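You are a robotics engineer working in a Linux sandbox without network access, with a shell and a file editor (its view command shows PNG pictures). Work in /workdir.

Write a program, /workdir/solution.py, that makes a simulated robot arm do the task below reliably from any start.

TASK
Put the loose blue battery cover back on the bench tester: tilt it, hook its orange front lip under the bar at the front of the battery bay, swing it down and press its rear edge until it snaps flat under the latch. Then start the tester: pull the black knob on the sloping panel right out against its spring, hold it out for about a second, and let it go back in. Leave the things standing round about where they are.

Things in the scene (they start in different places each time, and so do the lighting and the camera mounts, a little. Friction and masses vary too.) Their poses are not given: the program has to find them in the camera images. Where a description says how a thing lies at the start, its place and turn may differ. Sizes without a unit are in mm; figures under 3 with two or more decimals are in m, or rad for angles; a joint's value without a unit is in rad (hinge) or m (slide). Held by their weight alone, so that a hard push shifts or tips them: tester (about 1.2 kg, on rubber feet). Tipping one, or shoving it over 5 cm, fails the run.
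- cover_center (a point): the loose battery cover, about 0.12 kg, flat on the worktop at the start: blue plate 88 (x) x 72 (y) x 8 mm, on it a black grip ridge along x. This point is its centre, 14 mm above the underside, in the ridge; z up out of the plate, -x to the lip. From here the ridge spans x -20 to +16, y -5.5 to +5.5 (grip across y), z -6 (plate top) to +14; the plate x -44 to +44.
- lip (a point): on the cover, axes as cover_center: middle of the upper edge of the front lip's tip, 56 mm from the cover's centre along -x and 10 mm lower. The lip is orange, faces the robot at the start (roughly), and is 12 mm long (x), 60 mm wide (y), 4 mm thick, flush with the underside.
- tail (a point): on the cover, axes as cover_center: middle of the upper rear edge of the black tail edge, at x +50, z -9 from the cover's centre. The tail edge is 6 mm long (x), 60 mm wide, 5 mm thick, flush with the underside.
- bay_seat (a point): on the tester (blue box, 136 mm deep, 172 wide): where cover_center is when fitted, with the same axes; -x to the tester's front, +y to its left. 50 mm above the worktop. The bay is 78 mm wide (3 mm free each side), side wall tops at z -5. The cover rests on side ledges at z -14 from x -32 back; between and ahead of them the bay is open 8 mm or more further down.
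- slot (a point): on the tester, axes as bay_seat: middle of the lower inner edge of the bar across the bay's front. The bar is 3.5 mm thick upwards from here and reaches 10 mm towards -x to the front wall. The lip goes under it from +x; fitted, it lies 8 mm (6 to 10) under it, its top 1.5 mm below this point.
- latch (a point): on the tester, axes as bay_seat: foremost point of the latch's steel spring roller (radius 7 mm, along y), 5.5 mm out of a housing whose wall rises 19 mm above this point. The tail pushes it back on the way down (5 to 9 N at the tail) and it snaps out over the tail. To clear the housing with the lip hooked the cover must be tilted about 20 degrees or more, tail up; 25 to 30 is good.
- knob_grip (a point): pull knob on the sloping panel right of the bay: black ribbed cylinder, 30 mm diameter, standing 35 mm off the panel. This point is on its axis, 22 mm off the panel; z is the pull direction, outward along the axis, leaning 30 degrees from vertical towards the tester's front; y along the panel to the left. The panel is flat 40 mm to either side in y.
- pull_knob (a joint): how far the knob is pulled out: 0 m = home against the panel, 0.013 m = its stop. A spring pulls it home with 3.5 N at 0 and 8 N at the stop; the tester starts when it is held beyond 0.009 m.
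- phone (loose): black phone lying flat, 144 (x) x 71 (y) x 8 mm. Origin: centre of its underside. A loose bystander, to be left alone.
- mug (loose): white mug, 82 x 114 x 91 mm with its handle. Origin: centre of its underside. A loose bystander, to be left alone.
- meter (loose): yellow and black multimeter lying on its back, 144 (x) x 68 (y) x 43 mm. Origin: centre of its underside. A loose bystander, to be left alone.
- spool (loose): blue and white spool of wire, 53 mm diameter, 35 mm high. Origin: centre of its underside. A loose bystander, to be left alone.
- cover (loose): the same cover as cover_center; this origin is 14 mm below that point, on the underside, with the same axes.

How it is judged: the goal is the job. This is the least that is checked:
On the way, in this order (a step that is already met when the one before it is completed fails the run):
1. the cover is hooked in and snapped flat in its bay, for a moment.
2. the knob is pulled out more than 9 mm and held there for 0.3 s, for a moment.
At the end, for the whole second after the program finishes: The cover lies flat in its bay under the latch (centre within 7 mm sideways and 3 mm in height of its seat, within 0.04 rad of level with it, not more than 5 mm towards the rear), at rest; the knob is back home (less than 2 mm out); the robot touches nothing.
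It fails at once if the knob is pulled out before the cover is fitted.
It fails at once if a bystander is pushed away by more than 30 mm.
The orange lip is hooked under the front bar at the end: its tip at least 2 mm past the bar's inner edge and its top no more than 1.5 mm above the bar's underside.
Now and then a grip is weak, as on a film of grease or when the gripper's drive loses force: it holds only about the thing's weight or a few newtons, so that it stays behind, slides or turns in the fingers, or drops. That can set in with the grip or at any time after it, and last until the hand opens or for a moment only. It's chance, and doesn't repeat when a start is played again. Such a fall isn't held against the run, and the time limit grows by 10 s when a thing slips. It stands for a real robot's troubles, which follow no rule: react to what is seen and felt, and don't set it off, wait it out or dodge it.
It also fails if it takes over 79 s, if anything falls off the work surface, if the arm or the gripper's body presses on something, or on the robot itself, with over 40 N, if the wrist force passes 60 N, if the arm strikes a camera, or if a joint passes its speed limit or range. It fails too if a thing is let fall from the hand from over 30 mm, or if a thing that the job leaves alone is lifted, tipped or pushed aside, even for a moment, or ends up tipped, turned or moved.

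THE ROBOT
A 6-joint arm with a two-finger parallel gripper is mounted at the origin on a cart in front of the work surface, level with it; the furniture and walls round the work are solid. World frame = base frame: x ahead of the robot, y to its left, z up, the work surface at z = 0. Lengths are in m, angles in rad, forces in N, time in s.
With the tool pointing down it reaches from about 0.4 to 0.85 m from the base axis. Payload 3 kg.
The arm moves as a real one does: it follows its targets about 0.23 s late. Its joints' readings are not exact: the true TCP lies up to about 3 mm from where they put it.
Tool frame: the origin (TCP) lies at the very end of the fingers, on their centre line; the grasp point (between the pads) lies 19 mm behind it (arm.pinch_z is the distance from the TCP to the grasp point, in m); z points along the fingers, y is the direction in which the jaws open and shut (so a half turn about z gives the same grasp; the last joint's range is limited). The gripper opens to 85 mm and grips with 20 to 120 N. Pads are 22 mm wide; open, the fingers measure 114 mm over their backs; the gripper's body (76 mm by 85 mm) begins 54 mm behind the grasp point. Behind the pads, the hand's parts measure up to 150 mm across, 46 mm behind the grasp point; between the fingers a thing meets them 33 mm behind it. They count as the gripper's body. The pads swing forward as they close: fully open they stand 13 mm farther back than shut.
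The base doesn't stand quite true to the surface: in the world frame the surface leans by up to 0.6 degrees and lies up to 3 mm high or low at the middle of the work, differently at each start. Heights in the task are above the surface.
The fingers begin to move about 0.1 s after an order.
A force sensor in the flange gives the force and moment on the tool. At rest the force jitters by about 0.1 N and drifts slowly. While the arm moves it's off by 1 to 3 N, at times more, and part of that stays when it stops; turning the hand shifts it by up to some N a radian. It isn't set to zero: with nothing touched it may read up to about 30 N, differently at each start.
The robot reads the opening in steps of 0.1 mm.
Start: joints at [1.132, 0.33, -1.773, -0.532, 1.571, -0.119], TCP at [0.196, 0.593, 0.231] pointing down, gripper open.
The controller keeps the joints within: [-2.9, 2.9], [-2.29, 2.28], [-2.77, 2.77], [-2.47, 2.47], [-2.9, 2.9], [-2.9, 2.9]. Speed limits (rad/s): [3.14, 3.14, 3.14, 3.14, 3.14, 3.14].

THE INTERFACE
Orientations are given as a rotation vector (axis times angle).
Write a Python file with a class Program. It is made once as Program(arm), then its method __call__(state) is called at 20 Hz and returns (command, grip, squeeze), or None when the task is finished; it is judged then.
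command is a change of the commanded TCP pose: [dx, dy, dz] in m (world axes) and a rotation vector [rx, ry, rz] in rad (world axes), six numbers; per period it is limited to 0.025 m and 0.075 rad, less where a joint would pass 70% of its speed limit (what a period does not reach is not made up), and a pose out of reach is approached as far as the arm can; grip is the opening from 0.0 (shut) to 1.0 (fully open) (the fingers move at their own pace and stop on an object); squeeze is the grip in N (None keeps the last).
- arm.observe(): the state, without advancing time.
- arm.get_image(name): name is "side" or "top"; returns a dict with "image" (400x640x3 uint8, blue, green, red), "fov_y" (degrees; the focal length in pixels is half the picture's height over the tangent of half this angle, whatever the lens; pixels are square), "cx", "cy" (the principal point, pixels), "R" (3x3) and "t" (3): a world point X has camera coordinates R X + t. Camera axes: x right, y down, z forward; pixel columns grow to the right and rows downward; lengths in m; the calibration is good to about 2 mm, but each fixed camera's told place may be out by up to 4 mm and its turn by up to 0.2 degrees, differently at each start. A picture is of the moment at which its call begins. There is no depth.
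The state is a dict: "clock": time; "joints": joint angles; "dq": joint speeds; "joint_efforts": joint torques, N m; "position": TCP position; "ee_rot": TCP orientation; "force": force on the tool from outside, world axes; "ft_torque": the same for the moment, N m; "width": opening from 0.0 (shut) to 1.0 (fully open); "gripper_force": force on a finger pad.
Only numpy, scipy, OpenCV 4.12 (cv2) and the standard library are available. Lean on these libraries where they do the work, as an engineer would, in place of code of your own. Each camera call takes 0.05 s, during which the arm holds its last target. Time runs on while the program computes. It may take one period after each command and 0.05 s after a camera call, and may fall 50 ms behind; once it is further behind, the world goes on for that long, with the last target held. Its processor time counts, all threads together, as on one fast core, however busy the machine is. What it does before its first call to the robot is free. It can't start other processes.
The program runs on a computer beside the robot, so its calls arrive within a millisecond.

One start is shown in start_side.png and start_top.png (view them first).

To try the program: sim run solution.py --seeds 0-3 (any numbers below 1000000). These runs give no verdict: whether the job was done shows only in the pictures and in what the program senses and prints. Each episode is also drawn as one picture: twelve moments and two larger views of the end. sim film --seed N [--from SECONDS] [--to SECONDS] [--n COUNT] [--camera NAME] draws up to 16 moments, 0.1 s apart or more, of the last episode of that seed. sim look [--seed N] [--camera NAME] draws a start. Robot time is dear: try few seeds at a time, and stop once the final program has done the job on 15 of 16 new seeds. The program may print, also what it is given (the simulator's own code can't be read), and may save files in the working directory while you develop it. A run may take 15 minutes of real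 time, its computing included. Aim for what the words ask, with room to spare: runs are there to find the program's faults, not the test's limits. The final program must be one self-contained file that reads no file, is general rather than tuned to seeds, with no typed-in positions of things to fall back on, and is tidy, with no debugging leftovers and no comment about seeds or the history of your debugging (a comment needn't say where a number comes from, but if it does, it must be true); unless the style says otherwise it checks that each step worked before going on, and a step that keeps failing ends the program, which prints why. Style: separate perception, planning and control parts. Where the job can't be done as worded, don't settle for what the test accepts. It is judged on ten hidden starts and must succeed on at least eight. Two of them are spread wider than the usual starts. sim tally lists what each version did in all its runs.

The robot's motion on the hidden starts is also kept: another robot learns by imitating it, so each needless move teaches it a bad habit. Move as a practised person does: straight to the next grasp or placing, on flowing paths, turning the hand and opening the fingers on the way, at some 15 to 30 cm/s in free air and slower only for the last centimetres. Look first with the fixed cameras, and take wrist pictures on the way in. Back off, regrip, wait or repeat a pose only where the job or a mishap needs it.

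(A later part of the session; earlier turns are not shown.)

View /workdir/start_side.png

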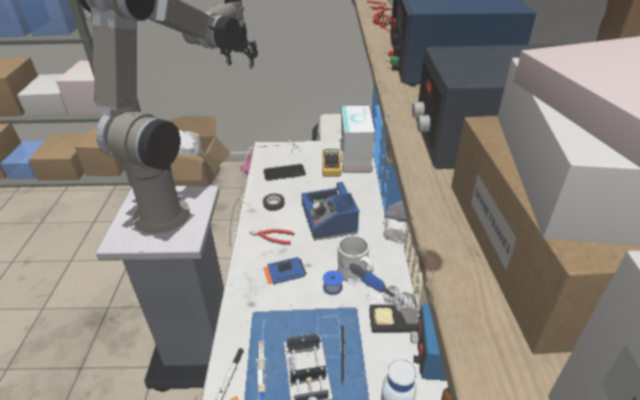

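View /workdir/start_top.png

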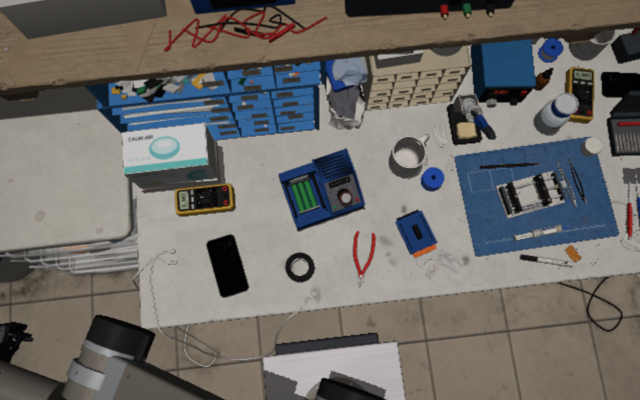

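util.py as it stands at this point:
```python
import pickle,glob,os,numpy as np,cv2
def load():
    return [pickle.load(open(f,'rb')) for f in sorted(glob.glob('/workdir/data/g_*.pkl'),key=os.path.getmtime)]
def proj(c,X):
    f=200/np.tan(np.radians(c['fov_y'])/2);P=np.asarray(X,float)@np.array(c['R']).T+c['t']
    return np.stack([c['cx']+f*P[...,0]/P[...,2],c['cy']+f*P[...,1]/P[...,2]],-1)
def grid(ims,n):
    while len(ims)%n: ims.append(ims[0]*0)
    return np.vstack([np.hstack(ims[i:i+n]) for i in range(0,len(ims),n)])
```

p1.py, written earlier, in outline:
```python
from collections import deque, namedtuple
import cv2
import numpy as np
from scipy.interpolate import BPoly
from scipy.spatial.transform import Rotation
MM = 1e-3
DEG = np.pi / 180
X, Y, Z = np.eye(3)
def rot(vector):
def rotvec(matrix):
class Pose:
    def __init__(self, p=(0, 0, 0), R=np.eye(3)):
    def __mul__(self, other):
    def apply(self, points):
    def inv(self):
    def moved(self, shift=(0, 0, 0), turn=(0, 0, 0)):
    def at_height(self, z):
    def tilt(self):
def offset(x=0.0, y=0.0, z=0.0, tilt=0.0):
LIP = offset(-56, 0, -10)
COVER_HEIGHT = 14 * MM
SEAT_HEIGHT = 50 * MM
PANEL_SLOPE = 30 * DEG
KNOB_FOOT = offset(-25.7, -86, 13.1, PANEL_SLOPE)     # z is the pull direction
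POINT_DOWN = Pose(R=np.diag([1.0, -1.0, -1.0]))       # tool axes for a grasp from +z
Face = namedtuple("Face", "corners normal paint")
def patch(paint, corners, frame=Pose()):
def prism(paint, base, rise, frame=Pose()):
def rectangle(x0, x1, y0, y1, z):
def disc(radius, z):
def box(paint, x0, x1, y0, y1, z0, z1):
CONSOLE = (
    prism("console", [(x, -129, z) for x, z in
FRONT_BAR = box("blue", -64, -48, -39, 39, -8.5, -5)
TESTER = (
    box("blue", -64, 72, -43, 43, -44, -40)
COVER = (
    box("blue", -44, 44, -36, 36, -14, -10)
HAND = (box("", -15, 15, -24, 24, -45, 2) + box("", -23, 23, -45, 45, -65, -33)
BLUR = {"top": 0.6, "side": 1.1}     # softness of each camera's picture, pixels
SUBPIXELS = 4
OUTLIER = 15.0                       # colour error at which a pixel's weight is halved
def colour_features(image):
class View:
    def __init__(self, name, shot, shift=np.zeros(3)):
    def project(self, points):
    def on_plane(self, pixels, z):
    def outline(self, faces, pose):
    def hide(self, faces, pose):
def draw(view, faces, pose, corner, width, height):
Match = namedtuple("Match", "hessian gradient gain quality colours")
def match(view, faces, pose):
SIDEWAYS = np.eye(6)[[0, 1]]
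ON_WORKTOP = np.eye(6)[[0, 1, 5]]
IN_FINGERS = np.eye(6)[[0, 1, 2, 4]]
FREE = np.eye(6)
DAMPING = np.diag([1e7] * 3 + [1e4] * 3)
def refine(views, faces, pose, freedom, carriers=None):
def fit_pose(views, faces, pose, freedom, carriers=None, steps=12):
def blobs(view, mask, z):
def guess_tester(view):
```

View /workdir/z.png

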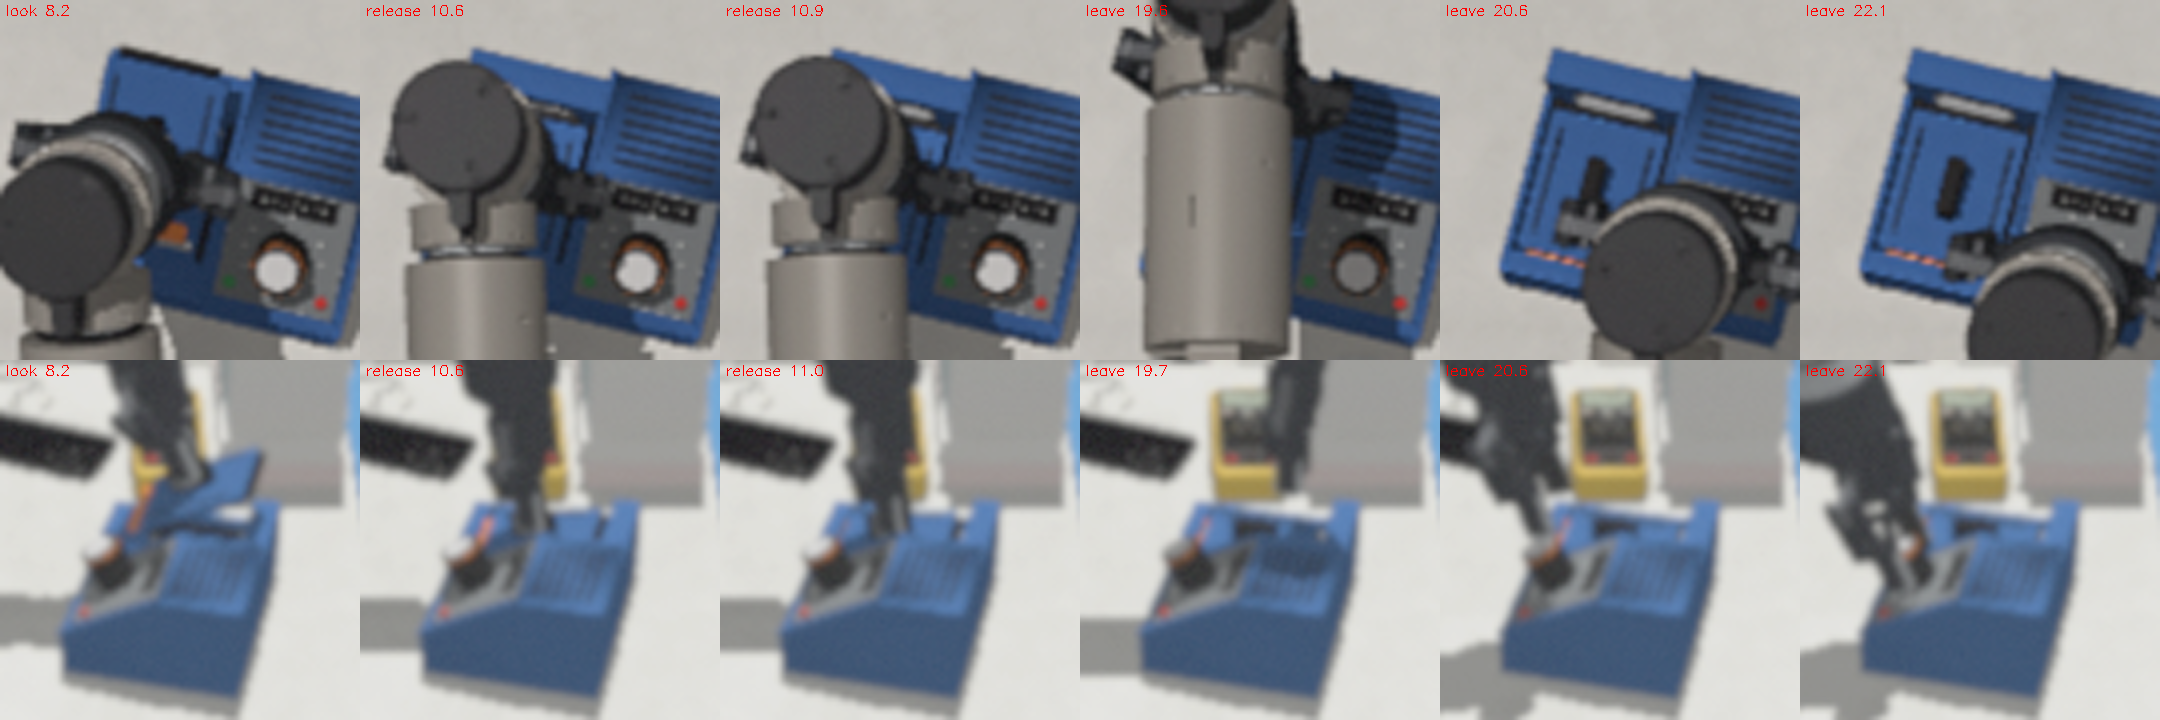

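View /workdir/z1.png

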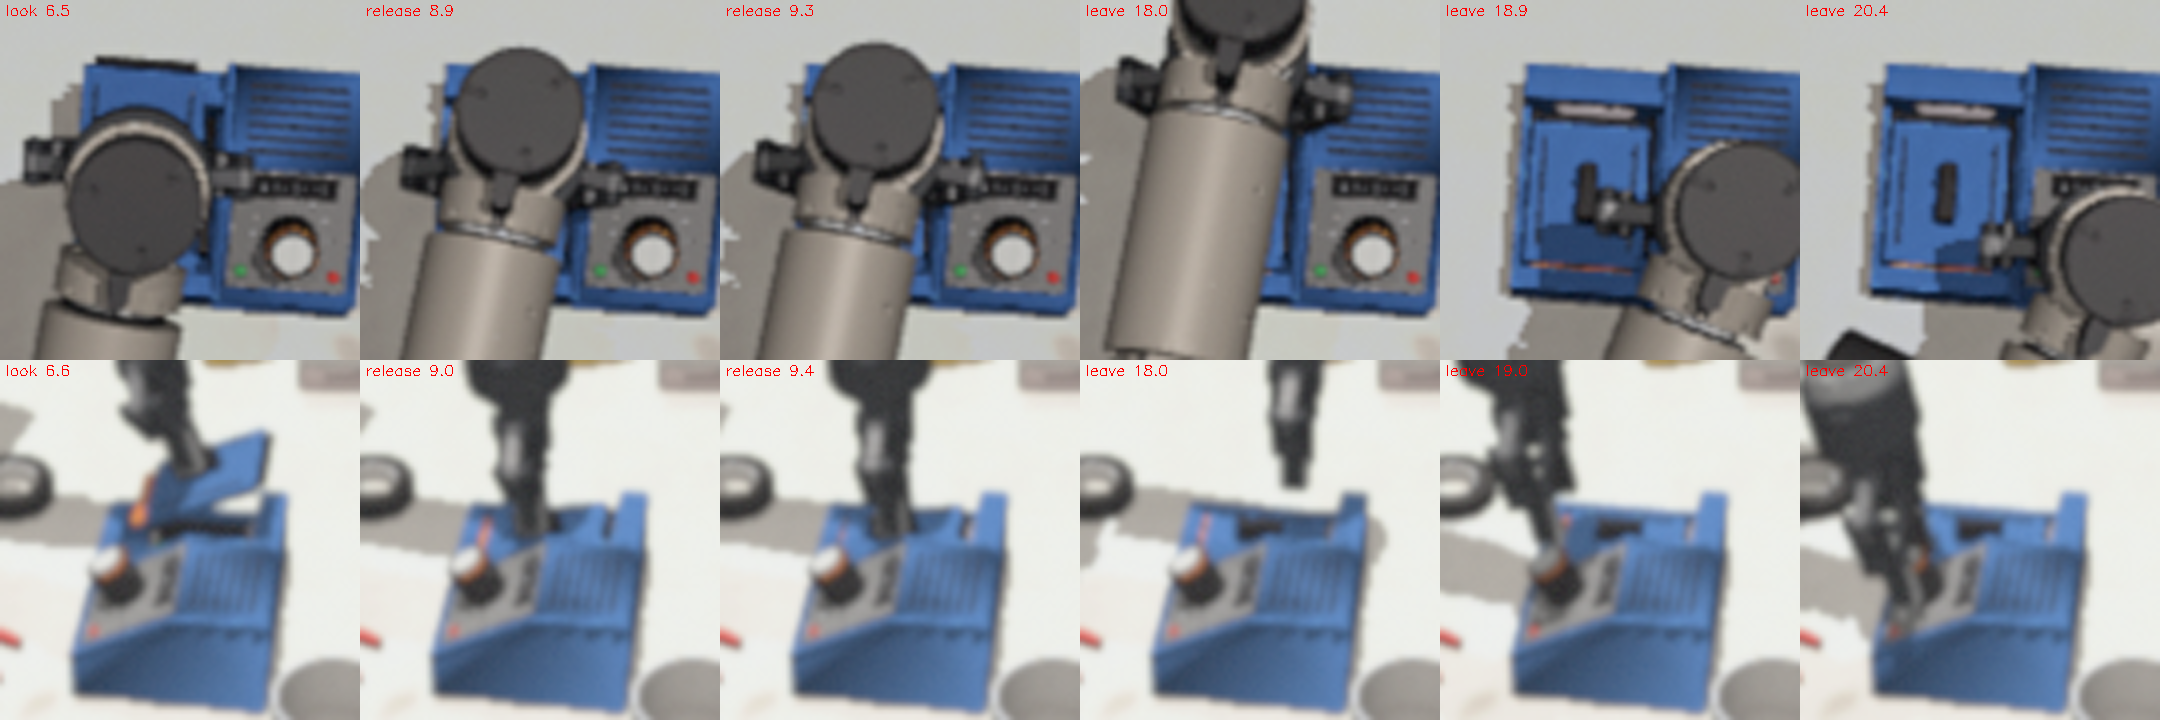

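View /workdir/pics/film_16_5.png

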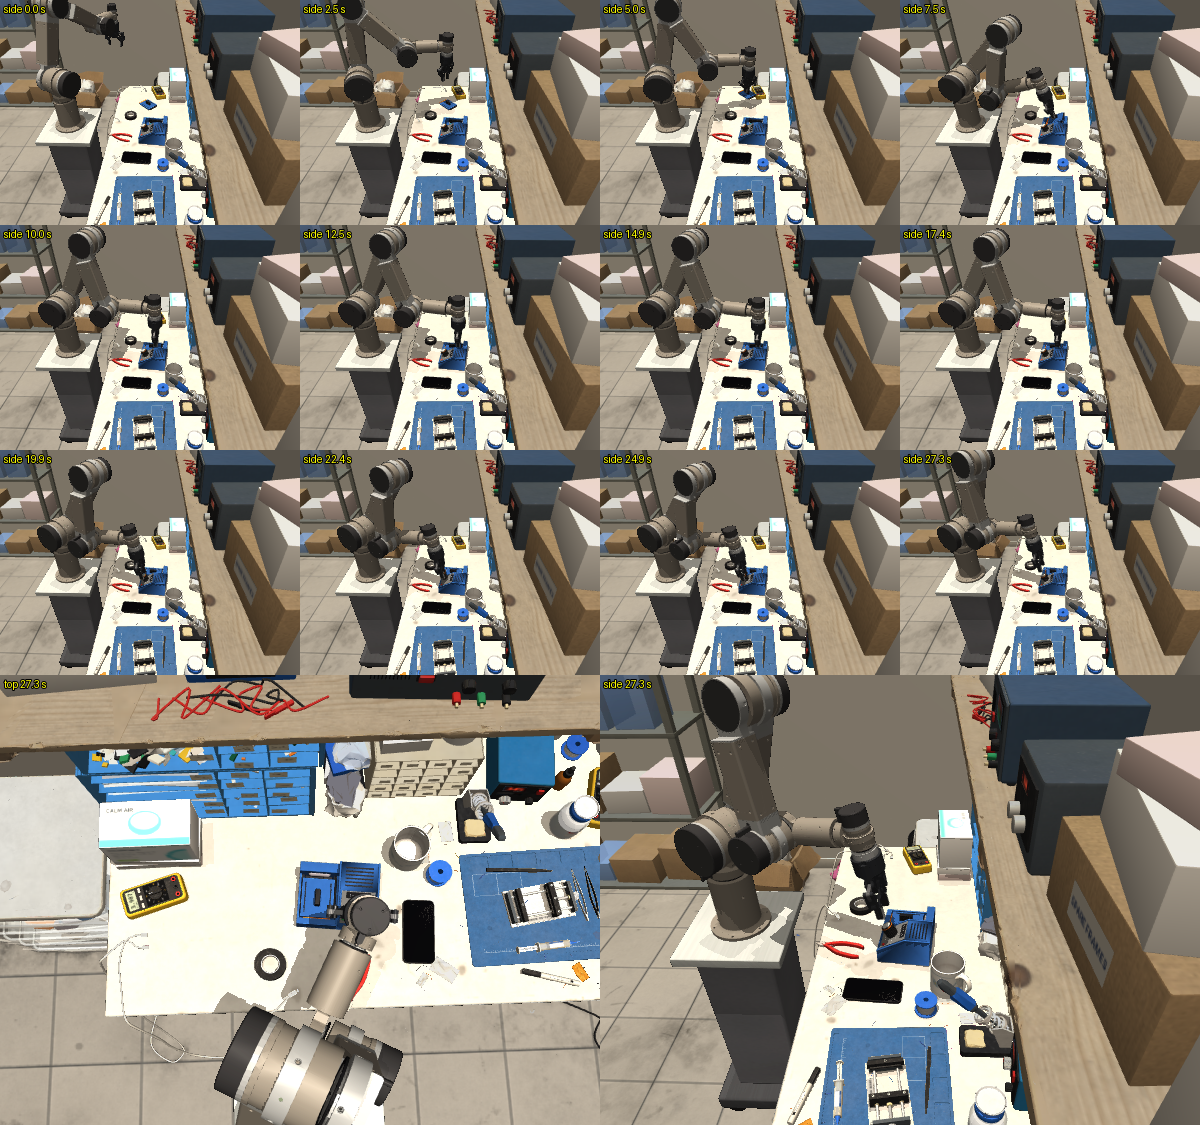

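```bash
cd /workdir; cat > jt.py <<'E'
from util import *
from p1 import *
np.set_printoptions(precision=3,suppress=True,linewidth=170)
def ik(p,R):
    a=R[:,2];w=p-.227*a;q1=np.arctan2(w[1],w[0])-np.arcsin(.074/np.hypot(*w[:2]));o=np.array([np.cos(q1),np.sin(q1),0]);t=np.cross(Z,o)
    lean=np.arctan2(a@o,-a[2]);out=w@o-.232*np.cos(lean);up=w[2]-.232*np.sin(lean)-.276;s=np.hypot(out,up)
    el=np.arccos((s*s-.362**2-.315**2)/(2*.362*.315));q2=np.arctan2(out,up)-np.arcsin(.315*np.sin(el)/s)
    return np.array([q1,q2,-el,np.pi/2-lean-q2-el,np.pi/2+np.arcsin(a@t)])
for k,f in enumerate(('0.02049','0.02058')):
    log,ims,tp,tR=pickle.load(open('ex/r_%s.pkl'%f,'rb'))
    T=np.array([l[1]['clock'] for l in log]);Q=np.array([l[1]['joints'][:5] for l in log]);Qa=np.array([ik(l[1]['position'],rot(l[1]['ee_rot'])) for l in log]);C=np.array([ik(l[2],l[3]) for l in log])
    print(np.abs(Q-Qa).max(0));Q=Qa;V=np.gradient(Q,T,axis=0)
    for j in range(5):
        m=np.abs(V[:,j])>.02;best=[]
        for lag in np.arange(.1,.35,.005):
            e=np.interp(T-lag,T,C[:,j])-Q[:,j];A=np.c_[np.sign(V[m,j]),m[m]];x=np.linalg.lstsq(A,e[m],rcond=None)[0];best.append((np.std(e[m]-A@x)*1e3,lag,*x*1e3))
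        print(j,np.array(min(best)))
    if k==1:
        for i in range(len(T)):
            if 6.4<T[i]<9.6 and i%2==0:print(round(T[i],2),np.array([np.interp(T[i]-.25,T,C[:,j])-Q[i,j] for j in range(5)])*1e3,V[i])
E
python3 jt.py
```

```text
[0.001 0.002 0.001 0.002 0.   ]
0 [3.882 0.275 3.939 2.961]
1 [6.889 0.27  4.281 2.262]
2 [6.378 0.265 5.271 0.561]
3 [12.369  0.265  6.163  0.252]
4 [ 3.184  0.235  6.184 -0.958]
[0.    0.002 0.001 0.002 0.   ]
0 [ 5.555  0.265  6.084 -1.753]
1 [7.645 0.27  3.994 1.48 ]
2 [5.376 0.265 4.692 0.694]
3 [12.051  0.27   3.782  0.443]
4 [ 2.656  0.26   6.247 -1.96 ]
6.42 [-16.789  25.307   0.696 -29.868   3.199] [-0.07   0.238  0.    -0.283  0.027]
6.52 [-10.969  18.306   1.514 -18.697   1.479] [-0.052  0.141  0.    -0.164  0.012]
6.72 [-3.831  5.406  1.625 -4.374  0.388] [-0.022  0.034  0.    -0.036  0.002]
6.82 [-2.205  2.996  1.617 -1.832  0.262] [-0.013  0.039 -0.    -0.041  0.001]
6.92 [-1.168 -3.014  1.576  4.635  0.115] [-0.01   0.116  0.    -0.124  0.002]
7.02 [-0.74  -3.78   1.246  5.465  0.09 ] [-0.01   0.214  0.    -0.223  0.003]
7.12 [-0.693  2.053  1.092 -0.848  0.177] [-0.01   0.273  0.    -0.279  0.004]
7.22 [-0.725  5.659  1.548 -4.649  0.245] [-0.01   0.285  0.    -0.288  0.004]
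7.32 [-0.821  9.24   2.478 -8.096  0.312] [-0.008  0.249  0.    -0.25   0.003]
7.42 [-0.813  9.204  2.799 -7.922  0.308] [-0.005  0.202  0.    -0.205  0.002]
7.52 [-0.697  6.321  2.408 -5.009  0.251] [-0.004  0.173  0.    -0.177  0.001]
7.62 [-0.62   5.13   2.082 -3.446  0.213] [-0.004  0.153  0.    -0.165  0.001]
7.72 [-0.53   5.275  0.955 -2.549  0.156] [-0.006  0.131  0.    -0.164  0.002]
7.82 [-0.563  4.695 -3.803 -2.315  0.173] [-0.008  0.112 -0.027 -0.166  0.003]
7.92 [-0.645  4.035 -4.29  -2.724  0.207] [-0.008  0.09  -0.082 -0.15   0.002]
8.02 [-0.928  7.113 -4.167 -9.43   0.431] [-0.003  0.015 -0.061 -0.025  0.   ]
8.12 [ -1.287  12.14   -6.951 -23.258  -0.239] [ 0.    -0.226 -0.005  0.492  0.   ]
8.22 [  1.17    2.762  -0.687 -14.104  -5.555] [-0.    -0.496  0.068  1.007 -0.022]
8.32 [  5.513 -15.675   5.155  18.204  -7.856] [-0.    -0.594  0.209  1.271 -0.072]
8.43 [  8.809 -24.039   8.6    35.386  -8.705] [ 0.024 -0.571  0.274  1.339 -0.071]
8.52 [  9.852 -29.553  14.375  53.762  -9.769] [ 0.028 -0.44   0.259  1.105 -0.056]
8.62 [ 10.349 -31.023  21.344  69.886 -10.664] [ 0.018 -0.253  0.163  0.663 -0.035]
8.72 [  9.793 -21.219  17.12   47.862  -9.282] [ 0.011 -0.122  0.082  0.33  -0.024]
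8.82 [  7.967 -12.017  10.542  23.453  -6.031] [ 0.027 -0.074  0.056  0.18  -0.032]
8.93 [ 5.073 -6.156  6.049 11.4   -3.82 ] [ 0.027 -0.046  0.035  0.083 -0.018]
9.12 [ 1.159 -0.84   2.172  3.237 -1.475] [ 0.012 -0.014  0.01   0.018 -0.007]
9.22 [ 0.27   0.244  1.341  2.12  -0.92 ] [ 0.007 -0.008  0.006  0.009 -0.005]
9.32 [-0.188  0.759  0.944  1.371 -0.568] [ 0.003 -0.004  0.003  0.006 -0.003]
9.52 [-0.481  1.158  0.575  0.63  -0.216] [ 0.001 -0.003  0.005  0.01  -0.001]
```

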